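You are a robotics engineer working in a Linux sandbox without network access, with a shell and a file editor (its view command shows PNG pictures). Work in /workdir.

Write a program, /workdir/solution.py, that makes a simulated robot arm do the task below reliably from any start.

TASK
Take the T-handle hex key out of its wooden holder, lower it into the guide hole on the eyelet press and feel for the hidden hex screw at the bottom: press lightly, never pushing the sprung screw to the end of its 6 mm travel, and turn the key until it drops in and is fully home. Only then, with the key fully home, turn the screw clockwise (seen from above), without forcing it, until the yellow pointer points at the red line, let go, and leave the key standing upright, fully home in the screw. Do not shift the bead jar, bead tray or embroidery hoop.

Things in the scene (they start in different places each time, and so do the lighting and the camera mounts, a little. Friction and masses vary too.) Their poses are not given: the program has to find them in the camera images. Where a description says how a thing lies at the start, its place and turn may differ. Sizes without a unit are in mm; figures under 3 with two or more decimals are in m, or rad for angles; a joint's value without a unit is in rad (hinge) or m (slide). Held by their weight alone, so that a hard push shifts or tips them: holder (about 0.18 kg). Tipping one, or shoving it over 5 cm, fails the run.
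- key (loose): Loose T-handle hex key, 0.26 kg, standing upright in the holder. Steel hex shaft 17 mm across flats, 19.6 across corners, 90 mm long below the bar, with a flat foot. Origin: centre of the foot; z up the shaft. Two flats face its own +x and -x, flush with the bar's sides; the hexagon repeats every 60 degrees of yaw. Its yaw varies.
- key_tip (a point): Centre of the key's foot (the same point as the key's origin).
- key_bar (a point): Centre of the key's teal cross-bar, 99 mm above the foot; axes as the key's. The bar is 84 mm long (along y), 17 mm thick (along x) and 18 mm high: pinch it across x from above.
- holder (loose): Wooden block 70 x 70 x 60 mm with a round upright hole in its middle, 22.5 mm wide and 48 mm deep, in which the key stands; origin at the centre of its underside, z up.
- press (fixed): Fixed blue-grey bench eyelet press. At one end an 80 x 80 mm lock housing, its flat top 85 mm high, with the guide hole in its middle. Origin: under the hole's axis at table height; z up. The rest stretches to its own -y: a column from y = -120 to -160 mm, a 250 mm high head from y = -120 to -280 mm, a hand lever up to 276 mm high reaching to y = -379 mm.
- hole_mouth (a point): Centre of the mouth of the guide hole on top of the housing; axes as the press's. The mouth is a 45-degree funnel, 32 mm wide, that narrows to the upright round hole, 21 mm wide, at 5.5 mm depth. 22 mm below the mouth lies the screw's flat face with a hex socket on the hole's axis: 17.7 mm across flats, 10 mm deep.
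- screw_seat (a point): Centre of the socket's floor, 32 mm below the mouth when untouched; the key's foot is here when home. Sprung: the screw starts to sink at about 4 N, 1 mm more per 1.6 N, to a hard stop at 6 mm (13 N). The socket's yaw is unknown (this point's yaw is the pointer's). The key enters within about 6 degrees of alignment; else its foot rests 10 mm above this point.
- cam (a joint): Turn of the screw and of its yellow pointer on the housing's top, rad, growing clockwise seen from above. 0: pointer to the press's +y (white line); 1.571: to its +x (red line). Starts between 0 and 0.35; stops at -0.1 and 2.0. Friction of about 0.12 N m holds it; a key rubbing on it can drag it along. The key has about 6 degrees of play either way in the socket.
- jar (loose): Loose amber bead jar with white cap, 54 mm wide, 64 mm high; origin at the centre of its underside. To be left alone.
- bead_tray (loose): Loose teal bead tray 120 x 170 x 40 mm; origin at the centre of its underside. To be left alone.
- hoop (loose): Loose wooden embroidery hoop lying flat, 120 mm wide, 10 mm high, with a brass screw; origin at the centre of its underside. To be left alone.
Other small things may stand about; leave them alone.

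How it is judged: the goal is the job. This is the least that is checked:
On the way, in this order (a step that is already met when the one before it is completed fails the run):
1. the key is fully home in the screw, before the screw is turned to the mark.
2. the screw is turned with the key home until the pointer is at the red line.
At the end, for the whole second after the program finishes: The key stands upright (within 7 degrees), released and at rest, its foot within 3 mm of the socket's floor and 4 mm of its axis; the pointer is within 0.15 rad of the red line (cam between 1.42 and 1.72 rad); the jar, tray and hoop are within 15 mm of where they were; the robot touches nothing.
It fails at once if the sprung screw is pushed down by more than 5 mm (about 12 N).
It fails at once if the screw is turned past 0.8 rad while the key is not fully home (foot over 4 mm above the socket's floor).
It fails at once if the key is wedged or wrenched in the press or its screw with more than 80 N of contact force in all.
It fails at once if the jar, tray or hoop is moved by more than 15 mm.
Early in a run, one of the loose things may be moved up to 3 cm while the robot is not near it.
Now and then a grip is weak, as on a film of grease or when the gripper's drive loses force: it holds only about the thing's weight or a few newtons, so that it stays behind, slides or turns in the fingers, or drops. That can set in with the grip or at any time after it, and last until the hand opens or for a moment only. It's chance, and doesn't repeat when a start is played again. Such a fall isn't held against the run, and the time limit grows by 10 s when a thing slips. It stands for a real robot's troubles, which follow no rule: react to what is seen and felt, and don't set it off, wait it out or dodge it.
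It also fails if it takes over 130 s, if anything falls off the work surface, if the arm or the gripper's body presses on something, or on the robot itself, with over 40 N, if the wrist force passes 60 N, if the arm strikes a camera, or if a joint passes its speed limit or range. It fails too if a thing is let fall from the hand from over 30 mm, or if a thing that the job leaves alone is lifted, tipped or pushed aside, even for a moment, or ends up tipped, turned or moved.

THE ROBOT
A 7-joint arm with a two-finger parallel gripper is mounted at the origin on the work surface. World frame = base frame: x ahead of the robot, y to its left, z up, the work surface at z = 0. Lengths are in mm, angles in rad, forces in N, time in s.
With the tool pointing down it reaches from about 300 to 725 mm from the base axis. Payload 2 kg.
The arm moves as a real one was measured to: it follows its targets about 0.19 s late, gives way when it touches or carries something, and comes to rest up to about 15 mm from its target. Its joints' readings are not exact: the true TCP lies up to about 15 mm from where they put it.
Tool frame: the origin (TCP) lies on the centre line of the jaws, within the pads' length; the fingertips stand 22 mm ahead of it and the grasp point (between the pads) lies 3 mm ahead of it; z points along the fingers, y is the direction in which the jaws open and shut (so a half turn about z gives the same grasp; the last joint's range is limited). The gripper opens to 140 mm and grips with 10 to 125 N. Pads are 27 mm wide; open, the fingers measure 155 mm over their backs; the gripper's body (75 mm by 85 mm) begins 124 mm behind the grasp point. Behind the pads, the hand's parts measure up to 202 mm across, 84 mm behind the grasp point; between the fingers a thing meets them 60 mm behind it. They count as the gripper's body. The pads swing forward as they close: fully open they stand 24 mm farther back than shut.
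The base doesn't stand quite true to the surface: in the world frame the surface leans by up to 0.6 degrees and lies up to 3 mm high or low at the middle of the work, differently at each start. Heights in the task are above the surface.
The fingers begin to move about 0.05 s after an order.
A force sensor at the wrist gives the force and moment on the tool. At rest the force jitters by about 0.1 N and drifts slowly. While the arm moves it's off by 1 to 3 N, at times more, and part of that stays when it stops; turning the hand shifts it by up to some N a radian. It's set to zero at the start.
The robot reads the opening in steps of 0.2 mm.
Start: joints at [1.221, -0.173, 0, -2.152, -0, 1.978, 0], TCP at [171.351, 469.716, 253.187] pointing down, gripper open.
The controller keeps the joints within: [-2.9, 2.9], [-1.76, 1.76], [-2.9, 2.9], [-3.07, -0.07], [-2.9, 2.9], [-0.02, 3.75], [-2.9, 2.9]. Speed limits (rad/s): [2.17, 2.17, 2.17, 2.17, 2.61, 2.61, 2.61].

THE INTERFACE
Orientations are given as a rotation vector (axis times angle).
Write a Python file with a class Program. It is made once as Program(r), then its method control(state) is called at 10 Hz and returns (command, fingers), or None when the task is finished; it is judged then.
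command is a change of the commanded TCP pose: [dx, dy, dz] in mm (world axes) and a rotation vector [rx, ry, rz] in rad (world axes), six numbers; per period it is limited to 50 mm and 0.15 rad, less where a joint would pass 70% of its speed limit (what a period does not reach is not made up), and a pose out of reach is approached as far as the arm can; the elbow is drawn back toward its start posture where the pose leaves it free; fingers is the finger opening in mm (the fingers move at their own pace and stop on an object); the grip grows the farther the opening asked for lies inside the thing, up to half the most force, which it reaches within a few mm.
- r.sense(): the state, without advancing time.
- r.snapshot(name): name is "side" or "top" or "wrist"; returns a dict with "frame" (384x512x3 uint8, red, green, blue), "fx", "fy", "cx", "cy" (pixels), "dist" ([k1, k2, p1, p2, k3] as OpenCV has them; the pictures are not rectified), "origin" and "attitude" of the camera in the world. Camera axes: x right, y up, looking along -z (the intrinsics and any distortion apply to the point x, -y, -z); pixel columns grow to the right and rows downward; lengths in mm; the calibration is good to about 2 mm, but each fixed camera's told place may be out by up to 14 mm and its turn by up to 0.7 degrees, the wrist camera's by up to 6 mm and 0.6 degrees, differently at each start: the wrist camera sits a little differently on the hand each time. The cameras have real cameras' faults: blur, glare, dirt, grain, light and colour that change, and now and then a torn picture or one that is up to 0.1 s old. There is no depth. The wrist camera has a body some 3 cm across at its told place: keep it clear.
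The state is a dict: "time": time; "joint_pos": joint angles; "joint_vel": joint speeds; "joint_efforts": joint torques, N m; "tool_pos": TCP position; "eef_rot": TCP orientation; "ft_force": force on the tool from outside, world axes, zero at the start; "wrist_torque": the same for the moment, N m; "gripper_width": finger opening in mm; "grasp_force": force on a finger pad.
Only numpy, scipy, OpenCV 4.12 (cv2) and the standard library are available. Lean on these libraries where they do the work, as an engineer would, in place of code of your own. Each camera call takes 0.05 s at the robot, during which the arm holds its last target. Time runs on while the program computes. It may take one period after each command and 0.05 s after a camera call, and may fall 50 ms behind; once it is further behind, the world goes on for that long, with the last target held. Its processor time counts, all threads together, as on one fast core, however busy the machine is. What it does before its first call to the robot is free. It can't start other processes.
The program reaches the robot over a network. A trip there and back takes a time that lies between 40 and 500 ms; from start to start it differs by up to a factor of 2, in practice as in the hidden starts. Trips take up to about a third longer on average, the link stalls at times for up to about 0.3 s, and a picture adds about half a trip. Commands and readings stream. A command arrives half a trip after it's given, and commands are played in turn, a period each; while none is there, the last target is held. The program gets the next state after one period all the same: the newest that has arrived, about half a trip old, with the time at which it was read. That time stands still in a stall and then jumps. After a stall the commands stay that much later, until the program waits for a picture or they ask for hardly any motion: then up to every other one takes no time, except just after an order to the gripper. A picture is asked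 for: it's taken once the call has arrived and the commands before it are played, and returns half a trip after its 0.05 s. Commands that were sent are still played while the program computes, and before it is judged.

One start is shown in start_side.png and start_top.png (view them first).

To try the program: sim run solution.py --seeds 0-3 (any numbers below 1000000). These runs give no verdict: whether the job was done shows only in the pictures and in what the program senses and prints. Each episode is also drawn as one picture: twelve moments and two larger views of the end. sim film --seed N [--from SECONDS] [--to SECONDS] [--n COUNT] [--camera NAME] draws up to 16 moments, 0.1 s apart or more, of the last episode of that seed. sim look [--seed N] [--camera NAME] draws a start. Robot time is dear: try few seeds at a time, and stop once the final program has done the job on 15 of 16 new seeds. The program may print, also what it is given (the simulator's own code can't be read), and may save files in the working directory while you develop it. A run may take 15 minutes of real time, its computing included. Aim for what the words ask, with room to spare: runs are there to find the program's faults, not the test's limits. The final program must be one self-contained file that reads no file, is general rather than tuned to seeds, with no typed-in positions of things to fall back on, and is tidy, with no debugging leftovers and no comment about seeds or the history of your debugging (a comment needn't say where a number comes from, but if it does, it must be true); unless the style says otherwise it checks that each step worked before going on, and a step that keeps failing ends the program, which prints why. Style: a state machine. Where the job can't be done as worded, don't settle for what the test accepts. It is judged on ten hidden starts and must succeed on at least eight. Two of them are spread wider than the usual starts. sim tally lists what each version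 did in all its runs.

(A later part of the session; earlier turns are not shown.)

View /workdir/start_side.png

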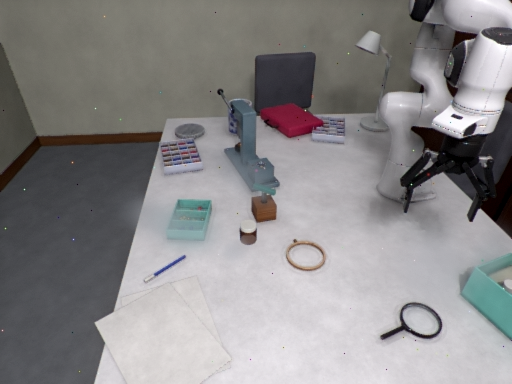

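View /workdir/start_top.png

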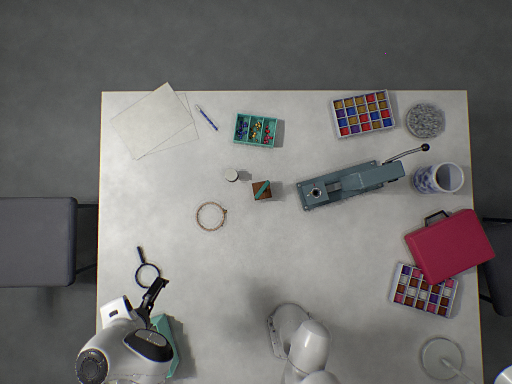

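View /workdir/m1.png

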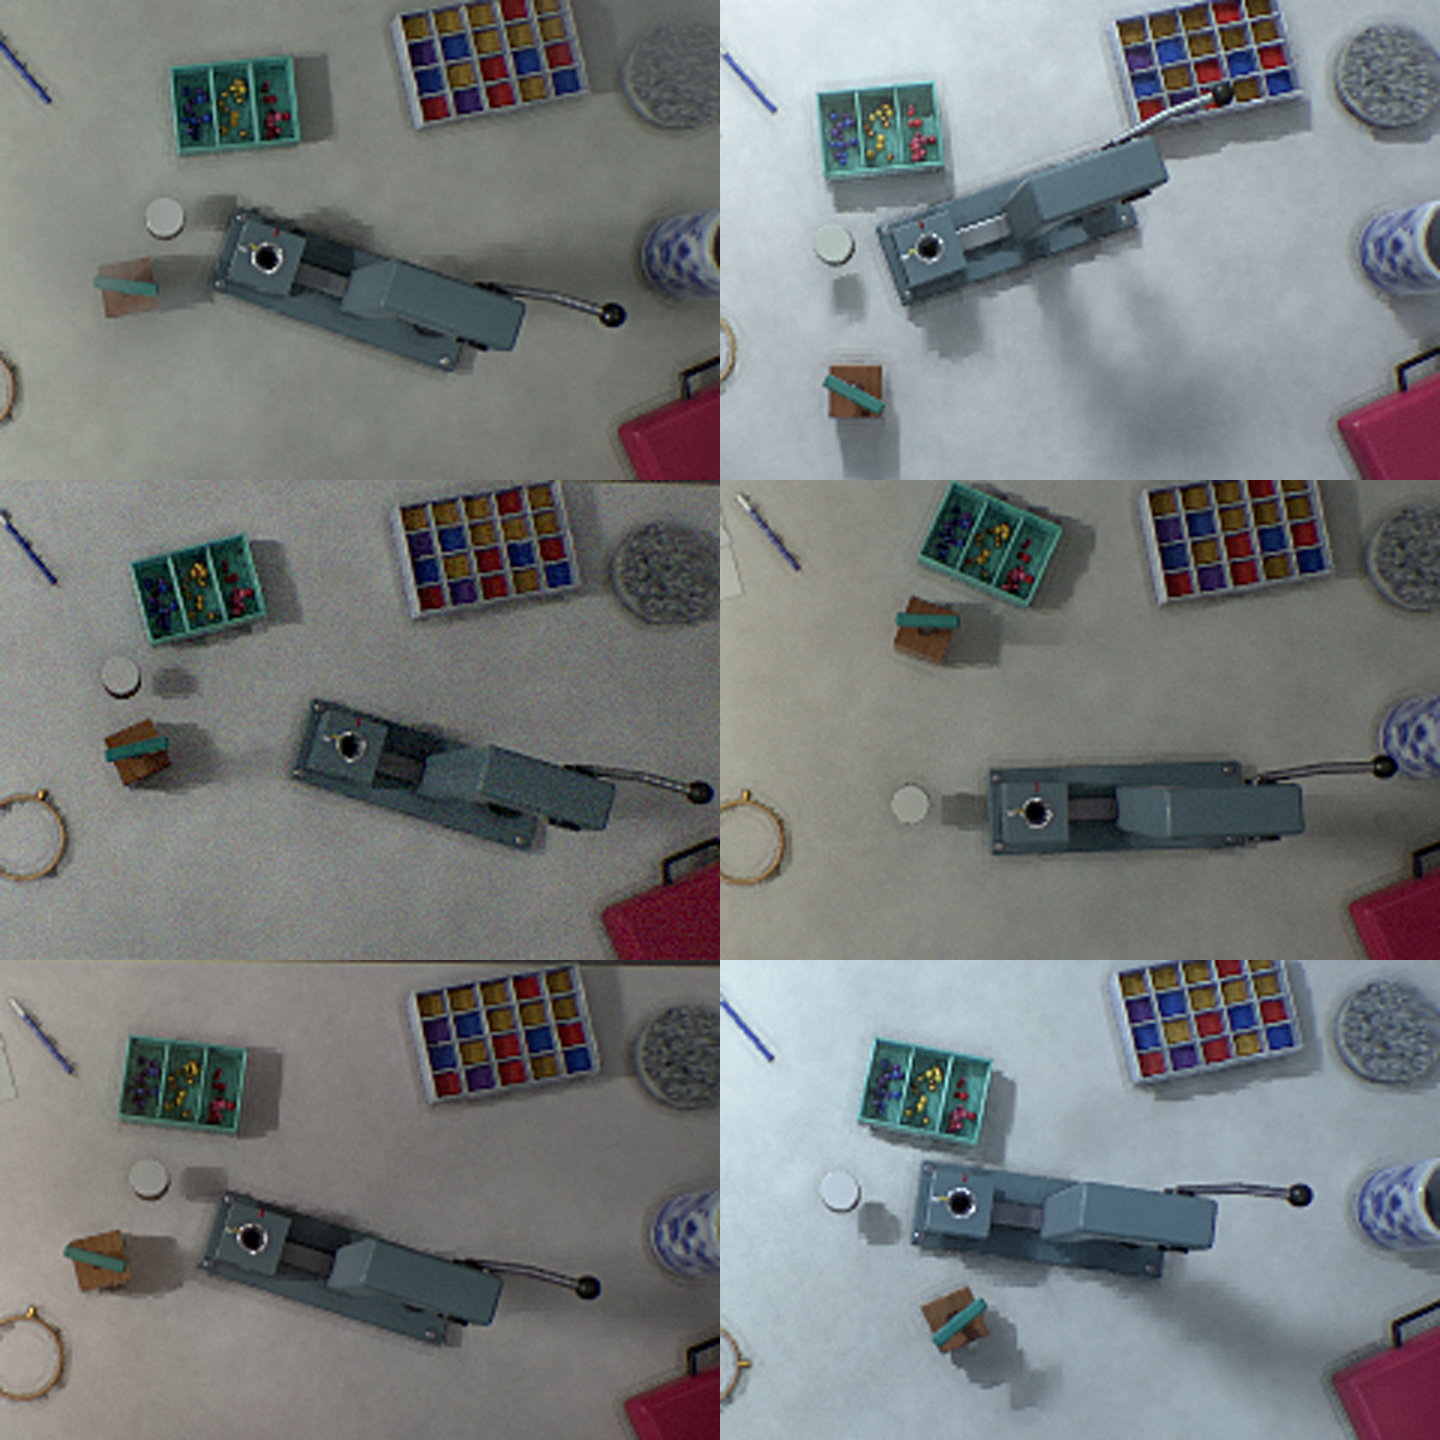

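```bash
cd /workdir; cat > dev/base.py <<'E'
import numpy as np, pickle, time, cv2
from scipy.spatial.transform import Rotation as R
np.set_printoptions(precision=2,suppress=True,linewidth=200)
def down(psi): return R.from_euler('z',psi)*R.from_euler('x',np.pi)
def ground(s,uv,z):
    K=np.array([[s['fx'],0,s['cx']],[0,s['fy'],s['cy']],[0,0,1]])
    p=cv2.undistortPoints(np.array(uv,float).reshape(-1,1,2),K,np.array(s['dist'])).reshape(2)
    d=R.from_rotvec(s['attitude']).apply([p[0],-p[1],-1]);o=np.array(s['origin'])
    return o+d*(z-o[2])/d[2]
class Base:
    def __init__(s,r):
        s.r=r;s.log=[];s.pics=[];s.g=None;s.f=140
    def snap(s,n,tag=''):
        p=s.r.snapshot(n);p['st']=s.r.sense();p['tag']=tag;p['name']=n;s.pics.append(p);return p
    def control(s,st):
        s.st=st
        if s.g is None:
            s.p=np.array(st['tool_pos']);s.R=R.from_rotvec(st['eef_rot']);s.g=s.main()
        try: c=next(s.g)
        except StopIteration:
            pickle.dump((s.log,s.pics),open('/workdir/data/%s.pkl'%s.name,'wb'));return None
        if c is None:c=np.zeros(6)
        s.p=s.p+c[:3];s.R=R.from_rotvec(c[3:])*s.R
        s.log.append(dict(st,cp=s.p.copy(),cr=s.R.as_rotvec(),f=s.f))
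        return c,s.f
    def wait(s,n):
        for _ in range(n): yield
    def move(s,p,Rt=None,v=200,w=0.8):
        dp=np.array(p,float)-s.p;dr=np.zeros(3) if Rt is None else (Rt*s.R.inv()).as_rotvec()
        n=int(np.ceil(15*max(np.linalg.norm(dp)/v,np.linalg.norm(dr)/w)))+1
        u=np.linspace(0,1,n+1);u=np.diff(u*u*(3-2*u))
        for k in u: yield np.r_[dp*k,dr*k]
    def rep(s,t=''):
        st=s.st;print(t,'t%.1f'%st['time'],'cmd',s.p,'err',st['tool_pos']-s.p,'rot',np.degrees((R.from_rotvec(st['eef_rot'])*s.R.inv()).as_rotvec()),'F',st['ft_force'],'M',st['wrist_torque'],'w',st['gripper_width'],'g',st['grasp_force'])
E
cat > dev/p1b.py <<'E'
class Program(Base):
    name='p1'
    def main(s):
        t=s.snap('top')
        H=ground(t,(200+266/3,100+257/3),85);K=ground(t,(200+126/3,100+286/3),108);print(H,K)
        s.f=60
        yield from s.move([s.p[0],s.p[1],300])
        for tag,c,z,psi,f in [('k',K,300,80,60),('k',K,180,80,60),('k',K,145,80,60),('h',H,220,80,0),('h',H,150,80,0),('h',H,150,20,0),('h',H,150,-40,0),('h',H,150,-100,17)]:
            s.f=f
            yield from s.move([c[0],c[1],z],down(np.radians(psi)))
            yield from s.wait(8);s.rep(tag)
            yield from s.wait(6);s.rep(tag)
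            p=s.snap('wrist',tag)
            Rt=R.from_rotvec(p['st']['eef_rot']);print('   cam',Rt.inv().apply(p['origin']-p['st']['tool_pos']))
        for d in [(1,0,0),(0,1,0),(0,0,1),(0,0,-1)]:
            for i in range(20): yield np.r_[np.array(d)*0.5,0,0,0]
            yield from s.wait(8);s.rep()
E
cat dev/base.py dev/p1b.py > dev/p1.py; time sim run dev/p1.py --seeds 0
cat > dev/show.py <<'E'
import pickle,sys,cv2,numpy as np
log,pics=pickle.load(open(sys.argv[1],'rb'))[:2]
im=[p['frame'][...,::-1].copy() for p in pics if p['name']=='wrist']
while len(im)%3: im.append(im[0]*0)
cv2.imwrite('m1.png',np.vstack([np.hstack(im[i:i+3]) for i in range(0,len(im),3)]))
E
python3 dev/show.py data/p1.pkl; python3 -c "import matplotlib"
```

View /workdir/m1.png

```text
seed 0: ran (43.95 s)
  peaks (forces smoothed over 0.04 s; joint_speed as a share of its limit): {'wrist_N': 13.78, 'joint_speed': 0.28}
  printed:
    [579.23   4.75  85.  ] [542.83 187.17 108.  ]
    k t5.3 cmd [542.83 187.17 300.  ] err [ 2.78 -2.87 -1.29] rot [-0.56 -1.43 -0.49] F [-0.92  0.07  0.05] M [0.01 0.08 0.  ] w 60.009 g 0.0
    k t5.8 cmd [542.83 187.17 300.  ] err [ 2.73 -2.52 -1.16] rot [-0.51 -1.4  -0.46] F [-0.78  0.03  0.02] M [-0.02  0.08  0.01] w 60.009 g 0.0
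       cam [ -67.35   19.87 -203.15]
    k t8.3 cmd [542.83 187.17 180.  ] err [-0.03 -4.52  0.68] rot [-1.43  0.38 -0.4 ] F [-1.03  0.06  0.33] M [0.04 0.02 0.  ] w 60.009 g 0.0
    k t8.9 cmd [542.83 187.17 180.  ] err [-0.16 -4.01  0.52] rot [-1.3   0.42 -0.39] F [-1.16  0.19  0.08] M [ 0.03  0.02 -0.  ] w 60.009 g 0.0
       cam [ -67.38   19.88 -203.2 ]
    k t10.8 cmd [542.83 187.17 145.  ] err [-0.81 -3.92  0.66] rot [-1.21  0.45 -0.32] F [-0.94 -0.04 -0.05] M [0.02 0.01 0.01] w 60.009 g 0.0
    k t11.4 cmd [542.83 187.17 145.  ] err [-0.76 -3.53  0.63] rot [-1.11  0.46 -0.31] F [-0.87  0.09 -0.09] M [ 0.02  0.01 -0.  ] w 60.009 g 0.0
       cam [ -67.43   19.92 -203.17]
    h t14.5 cmd [579.23   4.75 220.  ] err [ 8.6  21.56 -6.26] rot [ 1.37 -1.48 -0.39] F [ 0.76  6.9  -2.28] M [ 2.8  -0.65  0.04] w 12.291 g 63.46208631355921
    h t15.1 cmd [579.23   4.75 220.  ] err [ 8.65 21.46 -6.3 ] rot [ 1.49 -1.46 -0.43] F [ 0.65  6.55 -2.28] M [ 2.7  -0.64  0.04] w 12.291 g 63.46604211005342
       cam [ -67.3    19.89 -203.18]
    h t17.2 cmd [579.23   4.75 150.  ] err [12.36 30.63  7.3 ] rot [ 1.65 -1.21  0.1 ] F [ 3.2  10.82 -0.11] M [ 4.06 -1.51 -0.  ] w 12.291 g 63.691576865948036
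    h t17.8 cmd [579.23   4.75 150.  ] err [12.36 30.56  7.26] rot [ 1.75 -1.2   0.07] F [ 2.97 10.55  0.15] M [ 3.97 -1.49 -0.01] w 12.291 g 63.69010291559533
       cam [ -67.35   19.91 -203.16]
    h t21.3 cmd [579.23   4.75 150.  ] err [17.69 29.8   7.36] rot [ 1.93 -2.07  1.47] F [ 9.68  8.57 -1.16] M [ 4.09 -2.42  0.02] w 12.291 g 63.55454591684975
    h t21.9 cmd [579.23   4.75 150.  ] err [17.7  29.81  7.36] rot [ 1.93 -2.07  1.37] F [ 9.78  8.74 -1.01] M [ 4.11 -2.42  0.02] w 12.291 g 63.553366519117844
       cam [ -67.44   19.95 -203.15]
    h t25.4 cmd [579.23   4.75 150.  ] err [18.83 32.04  6.65] rot [ 2.15 -2.23  1.66] F [10.55  4.14 -1.91] M [ 4.32 -2.65 -0.03] w 12.291 g 63.58445681667945
    h t26.1 cmd [579.23   4.75 150.  ] err [18.86 32.08  6.64] rot [ 2.15 -2.23  1.44] F [10.53  3.98 -1.57] M [ 4.32 -2.66 -0.03] w 12.291 g 63.58201662333158
       cam [ -67.43   19.93 -203.14]
    h t29.6 cmd [579.23   4.75 150.  ] err [ 8.98  1.26 -1.76] rot [ 0.7  -0.82  1.06] F [ -1.12 -10.28  -0.38] M [-0.25  0.11 -0.09] w 17.111 g 0.0
    h t30.1 cmd [579.23   4.75 150.  ] err [ 8.94  1.25 -1.8 ] rot [ 0.7  -0.81  0.65] F [ -1.08 -10.39  -0.09] M [-0.26  0.1  -0.09] w 17.111 g 0.0
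       cam [ -67.01   19.83 -203.14]
     t33.8 cmd [589.23   4.75 150.  ] err [ 0.39  2.56 -0.47] rot [ 0.77 -0.98  0.66] F [ -0.82 -10.31  -0.12] M [-0.25  0.11 -0.1 ] w 17.111 g 0.0
     t36.7 cmd [589.23  14.75 150.  ] err [ 0.24  1.85 -0.44] rot [ 0.82 -0.97  0.62] F [ -1.   -10.53   0.02] M [-0.26  0.11 -0.09] w 17.111 g 0.0
     t39.4 cmd [589.23  14.75 160.  ] err [ 2.84  1.98 -3.18] rot [ 0.82 -0.89  0.63] F [ -0.9  -10.25  -0.17] M [-0.26  0.1  -0.1 ] w 17.111 g 0.0
     t42.2 cmd [589.23  14.75 150.  ] err [1.23 1.87 1.52] rot [ 0.8  -0.37  0.61] F [ -0.83 -10.26  -0.18] M [-0.26  0.09 -0.09] w 17.111 g 0.0
seed 0 drawn, picture: /workdir/pics/film_3_0.png
1 run

real	2m43.352s
user	0m0.065s
sys	0m0.021s
Traceback (most recent call last):
  File "<string>", line 1, in <module>
    import matplotlib
ModuleNotFoundError: No module named 'matplotlib'
```

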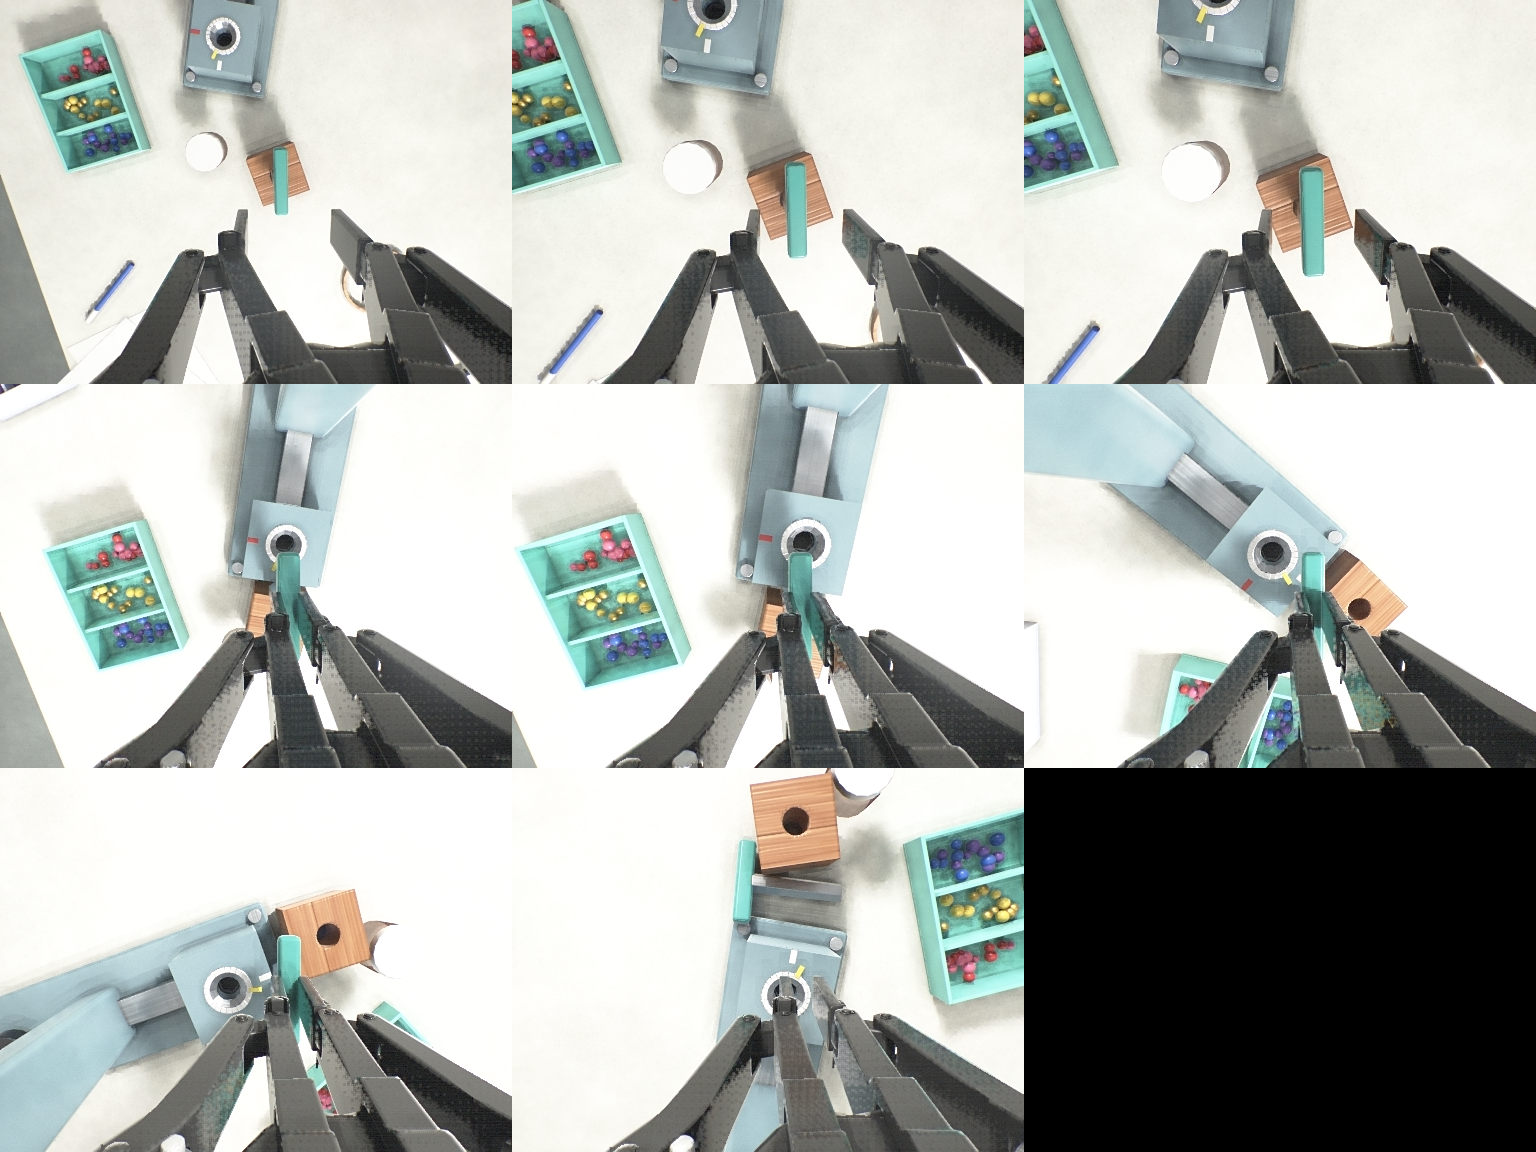

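```bash
cd /workdir; cat > dev/lg.py <<'E'
import pickle,sys,numpy as np
from scipy.spatial.transform import Rotation as R
np.set_printoptions(precision=2,suppress=True,linewidth=220,floatmode='fixed')
log=pickle.load(open(sys.argv[1],'rb'))[0]
a,b,k=float(sys.argv[2]),float(sys.argv[3]),int(sys.argv[4])
def f(v,n=1): return ' '.join(f'%{n+4}.{n}f'%x for x in v)
for l in log[::k]:
    if a<=l['time']<=b:
        Rt=R.from_rotvec(l['eef_rot']);m=Rt.as_matrix();c=R.from_rotvec(l['cr']).as_matrix()
        print('%6.2f'%l['time'],l.get('tag','')[:6],'c',f(l['cp']),'| p',f(l['tool_pos']),'| tilt',f(np.degrees(m[:2,2])),'yaw',f(np.degrees([np.arctan2(c[1,0],c[0,0]),np.arctan2(m[1,0],m[0,0])])),'| F',f(l['ft_force']),'M',f(l['wrist_torque'],2),'w %.1f g %.0f'%(l['gripper_width'],l['grasp_force']))
E
python3 dev/lg.py data/p1.pkl 0 15 2;python3 dev/lg.py data/p1.pkl 26 43 2
```

View /workdir/pics/film_3_0.png

```text
  0.00  c 171.8 470.1 258.8 | p 171.8 470.1 254.1 | tilt   0.0   0.1 yaw  69.9  69.9 | F   0.0   0.0   0.0 M  -0.00  -0.00  -0.00 w 140.0 g 0
  0.56  c 171.8 470.1 283.8 | p 171.8 470.1 254.1 | tilt   0.0   0.1 yaw  69.9  69.9 | F  -0.2  -0.0  -0.0 M  -0.01  -0.00   0.00 w 140.0 g 0
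  0.76  c 171.8 470.1 300.0 | p 171.8 470.1 254.1 | tilt   0.0   0.1 yaw  69.9  69.9 | F  -0.0   0.1   0.0 M   0.01  -0.00  -0.00 w 140.0 g 0
  1.00  c 175.1 467.5 300.0 | p 172.1 470.8 255.0 | tilt   0.1   0.2 yaw  70.0  69.9 | F   0.1  -0.2  -1.4 M  -0.05   0.02  -0.01 w 96.9 g 0
  1.17  c 184.5 460.4 300.0 | p 173.0 473.3 266.0 | tilt   0.2   0.5 yaw  70.3  69.9 | F   0.2   0.0  -1.3 M  -0.02   0.01   0.00 w 60.2 g 0
  1.40  c 199.3 449.1 300.0 | p 173.6 474.8 293.3 | tilt   0.3   0.9 yaw  70.7  69.9 | F  -0.1   1.0   0.6 M  -0.01   0.01   0.00 w 60.0 g 0
  1.56  c 218.6 434.4 300.0 | p 174.6 474.6 299.1 | tilt   0.4   1.1 yaw  71.2  69.8 | F  -0.6   0.0   0.2 M  -0.05   0.04   0.01 w 60.0 g 0
  1.82  c 241.8 416.7 300.0 | p 183.1 469.9 298.7 | tilt   0.1   0.9 yaw  71.8  69.6 | F  -0.5   0.4  -0.4 M  -0.01   0.05   0.00 w 60.0 g 0
  2.01  c 268.0 396.7 300.0 | p 197.4 462.4 299.0 | tilt  -0.1   0.9 yaw  72.5  69.8 | F   0.1   0.1   0.0 M   0.01   0.04   0.01 w 60.0 g 0
  2.17  c 296.5 375.0 300.0 | p 213.5 451.9 299.3 | tilt  -0.2   0.9 yaw  73.3  70.2 | F  -1.0   0.4   0.0 M  -0.01   0.02  -0.00 w 60.0 g 0
  2.39  c 326.5 352.1 300.0 | p 238.5 433.5 299.6 | tilt  -0.2   0.9 yaw  74.1  70.8 | F  -0.6  -0.2  -0.6 M  -0.02   0.00  -0.00 w 60.0 g 0
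  2.55  c 357.3 328.6 300.0 | p 259.0 417.8 299.8 | tilt  -0.1   0.9 yaw  75.0  71.3 | F  -0.5   0.2  -0.1 M  -0.03  -0.00   0.01 w 60.0 g 0
  2.75  c 388.1 305.1 300.0 | p 287.2 396.1 299.9 | tilt  -0.0   0.9 yaw  75.8  72.0 | F   0.1   1.0  -0.9 M  -0.02   0.02   0.00 w 60.0 g 0
  2.95  c 418.1 282.2 300.0 | p 316.7 372.6 299.6 | tilt   0.0   0.9 yaw  76.6  72.7 | F   0.3   0.4   0.3 M  -0.02   0.01  -0.00 w 60.0 g 0
  3.21  c 446.6 260.5 300.0 | p 353.0 338.4 298.5 | tilt  -0.1   0.9 yaw  77.4  73.8 | F  -0.7  -0.4   0.0 M  -0.03  -0.01   0.01 w 60.0 g 0
  3.39  c 472.8 240.5 300.0 | p 373.3 317.0 298.5 | tilt  -0.1   1.1 yaw  78.1  74.4 | F  -1.1  -0.2   0.2 M  -0.05   0.03   0.01 w 60.0 g 0
  3.58  c 496.0 222.9 300.0 | p 396.0 297.5 300.0 | tilt   0.1   1.2 yaw  78.7  75.3 | F  -0.9   0.2   0.1 M  -0.03   0.05  -0.00 w 60.0 g 0
  3.78  c 515.3 208.1 300.0 | p 425.8 273.5 300.2 | tilt   0.3   1.1 yaw  79.3  76.1 | F  -0.5  -0.4   0.8 M  -0.05   0.02  -0.00 w 60.0 g 0
  4.01  c 530.1 196.9 300.0 | p 458.4 247.8 299.8 | tilt   0.8   0.6 yaw  79.7  77.0 | F  -0.7   0.8  -0.1 M  -0.05   0.03   0.00 w 60.0 g 0
  4.15  c 539.5 189.7 300.0 | p 477.3 233.0 299.7 | tilt   1.1   0.2 yaw  79.9  77.6 | F  -0.4  -0.6  -0.2 M  -0.03   0.03   0.00 w 60.0 g 0
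  4.35  c 542.8 187.2 300.0 | p 500.8 215.4 299.6 | tilt   1.5  -0.2 yaw  80.0  78.3 | F  -0.6  -0.5  -0.6 M  -0.05   0.06   0.01 w 60.0 g 0
  4.59  c 542.8 187.2 300.0 | p 522.6 199.5 299.2 | tilt   1.6  -0.3 yaw  80.0  78.9 | F  -0.4   0.1  -0.6 M  -0.01   0.07  -0.00 w 60.0 g 0
  4.78  c 542.8 187.2 300.0 | p 535.4 189.4 299.0 | tilt   1.5  -0.4 yaw  80.0  79.1 | F  -0.9  -0.4  -0.3 M  -0.04   0.05   0.00 w 60.0 g 0
  4.92  c 542.8 187.2 300.0 | p 541.7 184.9 298.9 | tilt   1.5  -0.5 yaw  80.0  79.3 | F  -0.5  -0.0   0.2 M  -0.04   0.05   0.00 w 60.0 g 0
  5.14  c 542.8 187.2 300.0 | p 545.5 183.5 298.7 | tilt   1.4  -0.6 yaw  80.0  79.4 | F  -1.1  -0.0  -0.5 M  -0.02   0.06   0.00 w 60.0 g 0
  5.35  c 542.8 187.2 300.0 | p 545.5 184.5 298.8 | tilt   1.4  -0.6 yaw  80.0  79.5 | F  -0.9   0.4   0.3 M   0.01   0.08  -0.00 w 60.0 g 0
  5.59  c 542.8 187.2 300.0 | p 545.5 184.7 298.9 | tilt   1.4  -0.5 yaw  80.0  79.5 | F  -1.2   0.2  -0.1 M  -0.01   0.08  -0.00 w 60.0 g 0
  5.74  c 542.8 187.2 300.0 | p 545.6 184.7 298.9 | tilt   1.4  -0.5 yaw  80.0  79.5 | F  -0.8   0.2   0.0 M  -0.00   0.09   0.01 w 60.0 g 0
  6.66  c 542.8 187.2 287.5 | p 545.6 184.8 298.8 | tilt   1.4  -0.5 yaw  80.0  79.5 | F  -0.9   0.3   0.0 M  -0.01   0.07   0.01 w 60.0 g 0
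  6.84  c 542.8 187.2 257.8 | p 545.5 184.8 298.8 | tilt   1.4  -0.5 yaw  80.0  79.5 | F  -1.0   0.3  -0.0 M  -0.00   0.07  -0.00 w 60.0 g 0
  7.03  c 542.8 187.2 222.2 | p 545.5 184.9 298.7 | tilt   1.4  -0.5 yaw  80.0  79.6 | F  -0.8  -0.1   0.2 M  -0.01   0.07   0.01 w 60.0 g 0
  7.19  c 542.8 187.2 192.5 | p 545.3 184.8 296.0 | tilt   1.1  -0.6 yaw  80.0  79.6 | F  -0.8   0.4   1.3 M   0.02   0.04  -0.00 w 60.0 g 0
  7.46  c 542.8 187.2 180.0 | p 543.7 183.6 267.8 | tilt   0.1  -1.1 yaw  80.0  79.6 | F  -1.1   1.0   0.3 M   0.02   0.03   0.00 w 60.0 g 0
  7.63  c 542.8 187.2 180.0 | p 544.9 183.7 239.2 | tilt   0.1  -1.2 yaw  80.0  79.6 | F  -1.2   0.2  -0.2 M   0.03   0.01   0.00 w 60.0 g 0
  7.86  c 542.8 187.2 180.0 | p 544.1 183.3 201.5 | tilt  -0.1  -1.4 yaw  80.0  79.6 | F  -0.3   0.3   0.1 M   0.03   0.01   0.00 w 60.0 g 0
  8.04  c 542.8 187.2 180.0 | p 542.8 182.6 183.4 | tilt  -0.4  -1.5 yaw  80.0  79.6 | F  -1.1   0.3  -1.2 M   0.02   0.01   0.00 w 60.0 g 0
  8.25  c 542.8 187.2 180.0 | p 542.7 182.6 180.7 | tilt  -0.4  -1.5 yaw  80.0  79.6 | F  -0.9   0.0   0.2 M   0.04   0.01  -0.00 w 60.0 g 0
  8.40  c 542.8 187.2 180.0 | p 542.8 182.7 180.7 | tilt  -0.4  -1.4 yaw  80.0  79.6 | F  -0.9   0.0   0.1 M   0.03   0.01  -0.01 w 60.0 g 0
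  8.66  c 542.8 187.2 180.0 | p 542.7 183.0 180.6 | tilt  -0.4  -1.4 yaw  80.0  79.6 | F  -0.9   0.0  -0.2 M   0.02   0.02  -0.00 w 60.0 g 0
  8.84  c 542.8 187.2 180.0 | p 542.7 183.1 180.5 | tilt  -0.4  -1.3 yaw  80.0  79.6 | F  -0.9   0.2   0.0 M   0.03   0.01   0.01 w 60.0 g 0
  9.72  c 542.8 187.2 162.5 | p 542.6 183.5 180.4 | tilt  -0.5  -1.2 yaw  80.0  79.6 | F  -1.0   0.1  -0.1 M   0.01   0.00   0.00 w 60.0 g 0
  9.91  c 542.8 187.2 145.0 | p 542.6 183.6 180.4 | tilt  -0.5  -1.2 yaw  80.0  79.6 | F  -1.0   0.0   0.0 M   0.02   0.01   0.01 w 60.0 g 0
 10.09  c 542.8 187.2 145.0 | p 542.6 183.6 180.4 | tilt  -0.5  -1.2 yaw  80.0  79.6 | F  -1.0   0.0   0.1 M   0.02   0.01   0.01 w 60.0 g 0
 10.26  c 542.8 187.2 145.0 | p 543.2 183.9 178.6 | tilt  -0.3  -1.1 yaw  80.0  79.6 | F  -1.4   0.3   0.5 M   0.02   0.00   0.01 w 60.0 g 0
 10.53  c 542.8 187.2 145.0 | p 542.5 183.5 154.0 | tilt  -0.2  -1.1 yaw  80.0  79.7 | F  -0.6  -0.1  -0.4 M   0.02   0.02   0.00 w 60.0 g 0
 10.72  c 542.8 187.2 145.0 | p 541.8 183.2 145.7 | tilt  -0.5  -1.2 yaw  80.0  79.7 | F  -0.8  -0.0  -0.5 M   0.02   0.00  -0.00 w 60.0 g 0
 10.92  c 542.8 187.2 145.0 | p 542.1 183.3 145.6 | tilt  -0.4  -1.2 yaw  80.0  79.7 | F  -0.8   0.1   0.2 M   0.02   0.01   0.00 w 60.0 g 0
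 11.12  c 542.8 187.2 145.0 | p 542.1 183.5 145.6 | tilt  -0.4  -1.2 yaw  80.0  79.7 | F  -0.9   0.1  -0.0 M   0.02   0.01  -0.00 w 60.0 g 0
 11.32  c 542.8 187.2 145.0 | p 542.1 183.6 145.7 | tilt  -0.5  -1.1 yaw  80.0  79.7 | F  -1.1   0.2   0.0 M   0.02   0.01   0.01 w 60.0 g 0
 12.11  c 544.2 180.2 147.9 | p 541.9 183.9 145.6 | tilt  -0.5  -1.0 yaw  80.0  79.7 | F  -0.8   0.1  -0.0 M   0.02   0.00   0.00 w 60.0 g 0
 12.27  c 547.9 161.6 155.5 | p 542.0 183.9 145.6 | tilt  -0.5  -1.0 yaw  80.0  79.7 | F  -1.0  -0.1  -0.0 M   0.01   0.00   0.01 w 60.0 g 0
 12.50  c 553.2 135.0 166.4 | p 542.0 183.8 145.6 | tilt  -0.5  -1.0 yaw  80.0  79.7 | F  -0.8   0.4   0.0 M   0.05  -0.00   0.00 w 39.8 g 0
 12.72  c 559.4 104.0 179.2 | p 543.7 179.7 146.2 | tilt  -0.4  -1.0 yaw  80.0  79.6 | F  -1.9   0.7  -3.3 M   0.19   0.17  -0.01 w 12.3 g 64
 12.92  c 565.8  72.1 192.3 | p 548.4 165.0 146.6 | tilt  -0.4  -1.0 yaw  80.0  79.6 | F  -1.3   1.0  -3.9 M   0.32   0.11   0.00 w 12.3 g 64
 13.12  c 571.6  42.8 204.4 | p 558.0 137.5 153.3 | tilt   0.2  -0.9 yaw  80.0  79.6 | F  -1.0   0.9  -2.6 M   0.26   0.01  -0.01 w 12.3 g 64
 13.29  c 576.2  19.8 213.8 | p 563.3 111.0 163.2 | tilt   0.4  -0.9 yaw  80.0  79.5 | F  -0.4  -0.5  -3.6 M  -0.03   0.03   0.01 w 12.3 g 64
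 13.51  c 578.9   6.6 219.3 | p 569.1  87.3 176.5 | tilt   0.8  -0.5 yaw  80.0  79.5 | F  -0.9   4.5  -3.1 M   1.55   0.03   0.02 w 12.3 g 64
 13.72  c 579.2   4.7 220.0 | p 575.4  68.4 189.8 | tilt   0.9   0.5 yaw  80.0  79.6 | F  -0.5   7.5  -3.6 M   3.17  -0.36   0.05 w 12.3 g 63
 13.93  c 579.2   4.7 220.0 | p 580.6  42.9 203.1 | tilt   0.8   0.8 yaw  80.0  79.5 | F  -1.3  -0.6  -2.5 M  -0.11   0.09   0.00 w 12.3 g 64
 14.11  c 579.2   4.7 220.0 | p 585.9  27.3 210.1 | tilt   1.3   1.3 yaw  80.0  79.4 | F   1.1   7.3  -2.0 M   3.19  -0.72   0.02 w 12.3 g 63
 14.32  c 579.2   4.7 220.0 | p 587.8  26.2 213.7 | tilt   1.5   1.3 yaw  80.0  79.6 | F   0.9   7.0  -2.7 M   2.88  -0.66   0.03 w 12.3 g 63
 14.51  c 579.2   4.7 220.0 | p 587.8  26.3 213.7 | tilt   1.5   1.4 yaw  80.0  79.6 | F   0.8   6.9  -2.3 M   2.80  -0.65   0.04 w 12.3 g 63
 14.62  c 579.2   4.7 220.0 | p 587.8  26.3 213.7 | tilt   1.5   1.4 yaw  80.0  79.6 | F   0.7   6.5  -2.5 M   2.79  -0.65   0.03 w 12.3 g 63
 14.84  c 579.2   4.7 220.0 | p 587.9  26.2 213.7 | tilt   1.5   1.4 yaw  80.0  79.6 | F   0.7   6.5  -2.4 M   2.76  -0.65   0.02 w 12.3 g 63
 26.81  c 579.2   4.7 150.0 | p 598.1  36.9 156.6 | tilt   2.2   2.2 yaw -41.5 -38.6 | F  10.5   3.6  -1.7 M   4.18  -2.64  -0.02 w 12.3 g 64
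 26.92  c 579.2   4.7 150.0 | p 598.1  36.9 156.7 | tilt   2.2   2.2 yaw -45.7 -38.6 | F  10.5   3.7  -1.8 M   4.18  -2.64  -0.02 w 12.3 g 64
 27.26  c 579.2   4.7 150.0 | p 598.1  36.9 156.6 | tilt   2.2   2.2 yaw -51.9 -38.6 | F  10.5   3.8  -1.8 M   4.19  -2.64  -0.03 w 12.3 g 64
 27.47  c 579.2   4.7 150.0 | p 594.0  30.3 153.3 | tilt   1.6   1.8 yaw -59.5 -38.9 | F   4.5  -3.3  -0.9 M   1.00  -0.26  -0.06 w 17.1 g 5
 27.67  c 579.2   4.7 150.0 | p 588.9  10.8 148.5 | tilt   0.9   1.0 yaw -67.9 -41.0 | F   3.0  -8.5  -0.6 M  -0.36   0.04  -0.09 w 17.1 g 0
 27.85  c 579.2   4.7 150.0 | p 588.6   6.5 148.3 | tilt   0.9   0.9 yaw -76.4 -44.6 | F   2.9  -7.9   0.0 M  -0.20   0.01  -0.08 w 17.1 g 0
 28.07  c 579.2   4.7 150.0 | p 588.5   6.5 148.3 | tilt   0.9   0.8 yaw -84.4 -50.9 | F   3.1  -8.8   0.3 M  -0.26   0.02  -0.08 w 17.1 g 0
 28.22  c 579.2   4.7 150.0 | p 588.5   6.5 148.3 | tilt   0.9   0.8 yaw -91.4 -56.3 | F   2.2  -8.4  -0.1 M  -0.23   0.03  -0.09 w 17.1 g 0
 28.42  c 579.2   4.7 150.0 | p 588.5   6.5 148.3 | tilt   0.9   0.8 yaw -96.7 -64.3 | F   1.3  -9.5   0.6 M  -0.24   0.04  -0.10 w 17.1 g 0
 28.42  c 579.2   4.7 150.0 | p 588.5   6.5 148.3 | tilt   0.9   0.8 yaw -99.6 -64.3 | F   1.3  -9.5   0.6 M  -0.24   0.04  -0.10 w 17.1 g 0
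 28.84  c 579.2   4.7 150.0 | p 588.4   6.2 148.3 | tilt   0.8   0.7 yaw -100.0 -81.9 | F   0.3 -10.7  -0.3 M  -0.26   0.07  -0.09 w 17.1 g 0
 29.06  c 579.2   4.7 150.0 | p 588.3   6.1 148.3 | tilt   0.8   0.7 yaw -100.0 -88.4 | F   0.1  -9.9   0.4 M  -0.27   0.08  -0.09 w 17.1 g 0
 29.25  c 579.2   4.7 150.0 | p 588.2   6.0 148.2 | tilt   0.8   0.7 yaw -100.0 -93.7 | F  -0.8 -10.3  -0.1 M  -0.26   0.09  -0.10 w 17.1 g 0
 29.47  c 579.2   4.7 150.0 | p 588.2   6.0 148.2 | tilt   0.8   0.7 yaw -100.0 -97.7 | F  -0.9 -10.1   0.1 M  -0.25   0.10  -0.09 w 17.1 g 0
 29.63  c 579.2   4.7 150.0 | p 588.2   6.0 148.2 | tilt   0.8   0.7 yaw -100.0 -98.9 | F  -1.1 -10.3  -0.4 M  -0.25   0.11  -0.09 w 17.1 g 0
 29.82  c 579.2   4.7 150.0 | p 588.2   6.0 148.2 | tilt   0.8   0.7 yaw -100.0 -99.2 | F  -1.0 -10.0  -0.1 M  -0.24   0.10  -0.09 w 17.1 g 0
 30.00  c 579.2   4.7 150.0 | p 588.2   6.0 148.2 | tilt   0.8   0.7 yaw -100.0 -99.3 | F  -1.0 -10.3  -0.3 M  -0.25   0.10  -0.10 w 17.1 g 0
 30.15  c 579.7   4.7 150.0 | p 588.2   6.0 148.2 | tilt   0.8   0.7 yaw -100.0 -99.3 | F  -1.1 -10.4  -0.1 M  -0.26   0.10  -0.09 w 17.1 g 0
 31.26  c 580.7   4.7 150.0 | p 588.2   7.1 148.2 | tilt   0.8   0.7 yaw -100.0 -99.4 | F  -1.0 -10.3   0.1 M  -0.25   0.10  -0.10 w 17.1 g 0
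 31.46  c 581.7   4.7 150.0 | p 588.2   7.1 148.2 | tilt   0.8   0.7 yaw -100.0 -99.4 | F  -1.0 -10.3   0.0 M  -0.26   0.09  -0.10 w 17.1 g 0
 31.62  c 582.7   4.7 150.0 | p 588.2   7.1 148.2 | tilt   0.8   0.7 yaw -100.0 -99.4 | F  -1.0 -10.4   0.0 M  -0.25   0.11  -0.10 w 17.1 g 0
 31.82  c 583.7   4.7 150.0 | p 588.2   7.2 148.2 | tilt   0.8   0.7 yaw -100.0 -99.4 | F  -0.8 -10.3   0.1 M  -0.25   0.10  -0.09 w 17.1 g 0
 32.07  c 584.7   4.7 150.0 | p 588.2   7.2 148.2 | tilt   0.8   0.8 yaw -100.0 -99.4 | F  -0.9 -10.3  -0.1 M  -0.25   0.11  -0.10 w 17.1 g 0
 32.18  c 585.7   4.7 150.0 | p 588.2   7.2 148.2 | tilt   0.8   0.8 yaw -100.0 -99.4 | F  -0.8 -10.4   0.1 M  -0.26   0.10  -0.09 w 17.1 g 0
 32.42  c 586.7   4.7 150.0 | p 588.2   7.2 148.2 | tilt   0.8   0.8 yaw -100.0 -99.4 | F  -1.0 -10.3  -0.0 M  -0.25   0.10  -0.10 w 17.1 g 0
 32.64  c 587.7   4.7 150.0 | p 588.1   7.2 148.2 | tilt   0.8   0.8 yaw -100.0 -99.4 | F  -1.0 -10.4   0.3 M  -0.26   0.10  -0.09 w 17.1 g 0
 32.84  c 588.7   4.7 150.0 | p 588.1   7.2 148.2 | tilt   0.8   0.8 yaw -100.0 -99.3 | F  -0.8 -10.3  -0.1 M  -0.27   0.10  -0.09 w 17.1 g 0
 33.02  c 589.2   4.7 150.0 | p 588.1   7.2 148.2 | tilt   0.8   0.8 yaw -100.0 -99.3 | F  -1.1 -10.3   0.0 M  -0.25   0.09  -0.09 w 17.1 g 0
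 33.23  c 589.2   4.7 150.0 | p 588.2   7.3 148.2 | tilt   0.8   0.8 yaw -100.0 -99.3 | F  -0.7 -10.3   0.0 M  -0.26   0.10  -0.10 w 17.1 g 0
 33.42  c 589.2   4.7 150.0 | p 588.8   7.3 148.8 | tilt   0.9   0.8 yaw -100.0 -99.3 | F  -0.9 -10.3   0.2 M  -0.25   0.09  -0.09 w 17.1 g 0
 33.62  c 589.2   4.7 150.0 | p 589.5   7.3 149.4 | tilt   1.0   0.8 yaw -100.0 -99.3 | F  -0.9 -10.0  -0.0 M  -0.26   0.10  -0.09 w 17.1 g 0
 33.80  c 589.2   5.2 150.0 | p 589.6   7.3 149.5 | tilt   1.0   0.8 yaw -100.0 -99.3 | F  -0.8 -10.3  -0.1 M  -0.25   0.11  -0.10 w 17.1 g 0
 34.07  c 589.2   6.2 150.0 | p 589.6   7.3 149.5 | tilt   1.0   0.8 yaw -100.0 -99.3 | F  -1.1 -10.4  -0.3 M  -0.26   0.11  -0.09 w 17.1 g 0
 34.25  c 589.2   7.2 150.0 | p 589.6   7.3 149.5 | tilt   1.0   0.8 yaw -100.0 -99.3 | F  -1.0 -10.4   0.0 M  -0.25   0.11  -0.09 w 17.1 g 0
 34.39  c 589.2   8.2 150.0 | p 589.6   7.3 149.5 | tilt   1.0   0.8 yaw -100.0 -99.3 | F  -1.1 -10.4  -0.0 M  -0.26   0.11  -0.09 w 17.1 g 0
 34.56  c 589.2   9.2 150.0 | p 589.6   7.8 149.5 | tilt   1.0   0.8 yaw -100.0 -99.3 | F  -1.2 -10.2  -0.1 M  -0.26   0.12  -0.09 w 17.1 g 0
 34.85  c 589.2  10.2 150.0 | p 589.6   9.3 149.5 | tilt   1.0   0.8 yaw -100.0 -99.3 | F  -0.9 -10.2   0.0 M  -0.26   0.10  -0.09 w 17.1 g 0
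 35.05  c 589.2  11.2 150.0 | p 589.6  10.0 149.5 | tilt   1.0   0.8 yaw -100.0 -99.3 | F  -0.9 -10.4  -0.2 M  -0.26   0.11  -0.09 w 17.1 g 0
 35.25  c 589.2  12.2 150.0 | p 589.5  11.0 149.5 | tilt   1.0   0.8 yaw -100.0 -99.3 | F  -1.1 -10.5   0.3 M  -0.24   0.10  -0.10 w 17.1 g 0
 35.38  c 589.2  13.2 150.0 | p 589.5  11.6 149.5 | tilt   1.0   0.8 yaw -100.0 -99.3 | F  -0.9 -10.4   0.1 M  -0.26   0.11  -0.09 w 17.1 g 0
 35.65  c 589.2  14.2 150.0 | p 589.5  12.8 149.5 | tilt   1.0   0.8 yaw -100.0 -99.4 | F  -1.0 -10.5  -0.1 M  -0.27   0.09  -0.09 w 17.1 g 0
 35.83  c 589.2  14.7 150.0 | p 589.5  13.6 149.5 | tilt   1.0   0.8 yaw -100.0 -99.4 | F  -1.1 -10.3  -0.1 M  -0.27   0.11  -0.09 w 17.1 g 0
 36.02  c 589.2  14.7 150.0 | p 589.5  14.4 149.5 | tilt   1.0   0.8 yaw -100.0 -99.4 | F  -1.1 -10.7   0.1 M  -0.27   0.10  -0.09 w 17.1 g 0
 36.23  c 589.2  14.7 150.0 | p 589.5  15.4 149.5 | tilt   1.0   0.8 yaw -100.0 -99.4 | F  -0.9 -10.5   0.1 M  -0.26   0.10  -0.09 w 17.1 g 0
 36.46  c 589.2  14.7 150.0 | p 589.5  16.3 149.5 | tilt   1.0   0.8 yaw -100.0 -99.4 | F  -1.0 -10.5   0.1 M  -0.26   0.11  -0.09 w 17.1 g 0
 36.66  c 589.2  14.7 150.5 | p 589.5  16.6 149.6 | tilt   1.0   0.8 yaw -100.0 -99.4 | F  -1.0 -10.5   0.0 M  -0.26   0.11  -0.09 w 17.1 g 0
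 36.86  c 589.2  14.7 151.5 | p 589.5  16.6 149.6 | tilt   1.0   0.8 yaw -100.0 -99.4 | F  -1.0 -10.4   0.1 M  -0.27   0.10  -0.10 w 17.1 g 0
 37.06  c 589.2  14.7 152.5 | p 589.5  16.6 149.6 | tilt   1.0   0.8 yaw -100.0 -99.4 | F  -0.9 -10.3  -0.1 M  -0.27   0.10  -0.10 w 17.1 g 0
 37.21  c 589.2  14.7 153.5 | p 589.5  16.6 149.6 | tilt   1.0   0.8 yaw -100.0 -99.4 | F  -0.8 -10.5  -0.1 M  -0.26   0.12  -0.10 w 17.1 g 0
 37.46  c 589.2  14.7 154.5 | p 589.9  16.6 150.4 | tilt   1.0   0.8 yaw -100.0 -99.4 | F  -1.0 -10.6   0.1 M  -0.27   0.11  -0.09 w 17.1 g 0
 37.59  c 589.2  14.7 155.5 | p 590.1  16.6 150.9 | tilt   1.0   0.8 yaw -100.0 -99.4 | F  -0.9 -10.6  -0.1 M  -0.27   0.11  -0.11 w 17.1 g 0
 37.86  c 589.2  14.7 156.5 | p 590.4  16.6 151.8 | tilt   1.0   0.8 yaw -100.0 -99.4 | F  -1.2 -10.5   0.1 M  -0.26   0.11  -0.09 w 17.1 g 0
 38.06  c 589.2  14.7 157.5 | p 590.6  16.7 152.5 | tilt   0.9   0.8 yaw -100.0 -99.4 | F  -1.0 -10.2  -0.2 M  -0.26   0.11  -0.10 w 17.1 g 0
 38.25  c 589.2  14.7 158.5 | p 590.9  16.6 153.2 | tilt   0.9   0.8 yaw -100.0 -99.4 | F  -1.1 -10.6  -0.1 M  -0.27   0.11  -0.09 w 17.1 g 0
 38.46  c 589.2  14.7 159.5 | p 591.1  16.7 154.0 | tilt   0.9   0.8 yaw -100.0 -99.4 | F  -0.8 -10.5   0.0 M  -0.27   0.11  -0.10 w 17.1 g 0
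 38.61  c 589.2  14.7 160.0 | p 591.3  16.7 154.6 | tilt   0.9   0.8 yaw -100.0 -99.4 | F  -1.0 -10.4  -0.1 M  -0.26   0.10  -0.09 w 17.1 g 0
 38.81  c 589.2  14.7 160.0 | p 591.5  16.7 155.3 | tilt   0.9   0.8 yaw -100.0 -99.4 | F  -0.9 -10.3  -0.2 M  -0.26   0.09  -0.09 w 17.1 g 0
 39.06  c 589.2  14.7 160.0 | p 591.8  16.7 156.2 | tilt   0.9   0.8 yaw -100.0 -99.4 | F  -0.9 -10.3  -0.1 M  -0.26   0.10  -0.10 w 17.1 g 0
 39.23  c 589.2  14.7 160.0 | p 592.0  16.7 156.7 | tilt   0.9   0.8 yaw -100.0 -99.4 | F  -1.1 -10.0  -0.2 M  -0.25   0.11  -0.09 w 17.1 g 0
 39.44  c 589.2  14.7 159.5 | p 592.1  16.7 156.8 | tilt   0.9   0.8 yaw -100.0 -99.4 | F  -0.9 -10.3  -0.2 M  -0.26   0.10  -0.10 w 17.1 g 0
 39.65  c 589.2  14.7 158.5 | p 592.1  16.7 156.8 | tilt   0.9   0.8 yaw -100.0 -99.4 | F  -1.1 -10.2  -0.2 M  -0.25   0.10  -0.09 w 17.1 g 0
 39.81  c 589.2  14.7 157.5 | p 592.1  16.7 156.8 | tilt   0.9   0.8 yaw -100.0 -99.4 | F  -0.9 -10.3  -0.2 M  -0.26   0.11  -0.09 w 17.1 g 0
 40.06  c 589.2  14.7 156.5 | p 592.1  16.7 156.8 | tilt   0.9   0.8 yaw -100.0 -99.4 | F  -1.0 -10.2  -0.2 M  -0.26   0.11  -0.09 w 17.1 g 0
 40.26  c 589.2  14.7 155.5 | p 592.1  16.7 156.8 | tilt   0.9   0.8 yaw -100.0 -99.4 | F  -1.0 -10.3  -0.1 M  -0.25   0.10  -0.09 w 17.1 g 0
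 40.44  c 589.2  14.7 154.5 | p 592.1  16.7 156.8 | tilt   0.9   0.8 yaw -100.0 -99.4 | F  -1.0 -10.4  -0.2 M  -0.25   0.09  -0.09 w 17.1 g 0
 40.61  c 589.2  14.7 153.5 | p 592.1  16.7 156.8 | tilt   0.9   0.8 yaw -100.0 -99.4 | F  -0.9 -10.3  -0.3 M  -0.26   0.10  -0.08 w 17.1 g 0
 40.86  c 589.2  14.7 152.5 | p 592.0  16.7 156.7 | tilt   0.9   0.8 yaw -100.0 -99.4 | F  -1.0 -10.2   0.1 M  -0.26   0.10  -0.10 w 17.1 g 0
 40.98  c 589.2  14.7 151.5 | p 591.9  16.7 156.3 | tilt   0.8   0.8 yaw -100.0 -99.4 | F  -1.1 -10.4  -0.3 M  -0.26   0.11  -0.10 w 17.1 g 0
 41.24  c 589.2  14.7 150.5 | p 591.6  16.6 155.1 | tilt   0.7   0.8 yaw -100.0 -99.4 | F  -0.8 -10.3  -0.0 M  -0.26   0.09  -0.09 w 17.1 g 0
 41.45  c 589.2  14.7 150.0 | p 591.3  16.6 154.2 | tilt   0.6   0.8 yaw -100.0 -99.4 | F  -0.7 -10.5  -0.1 M  -0.25   0.08  -0.09 w 17.1 g 0
 41.63  c 589.2  14.7 150.0 | p 591.0  16.7 153.4 | tilt   0.5   0.8 yaw -100.0 -99.4 | F  -1.0 -10.1  -0.2 M  -0.25   0.10  -0.09 w 17.1 g 0
 41.76  c 589.2  14.7 150.0 | p 590.9  16.6 152.9 | tilt   0.5   0.8 yaw -100.0 -99.4 | F  -1.0 -10.0  -0.0 M  -0.26   0.09  -0.09 w 17.1 g 0
 42.05  c 589.2  14.7 150.0 | p 590.5  16.7 151.7 | tilt   0.4   0.8 yaw -100.0 -99.4 | F  -0.8 -10.3  -0.2 M  -0.26   0.09  -0.09 w 17.1 g 0
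```

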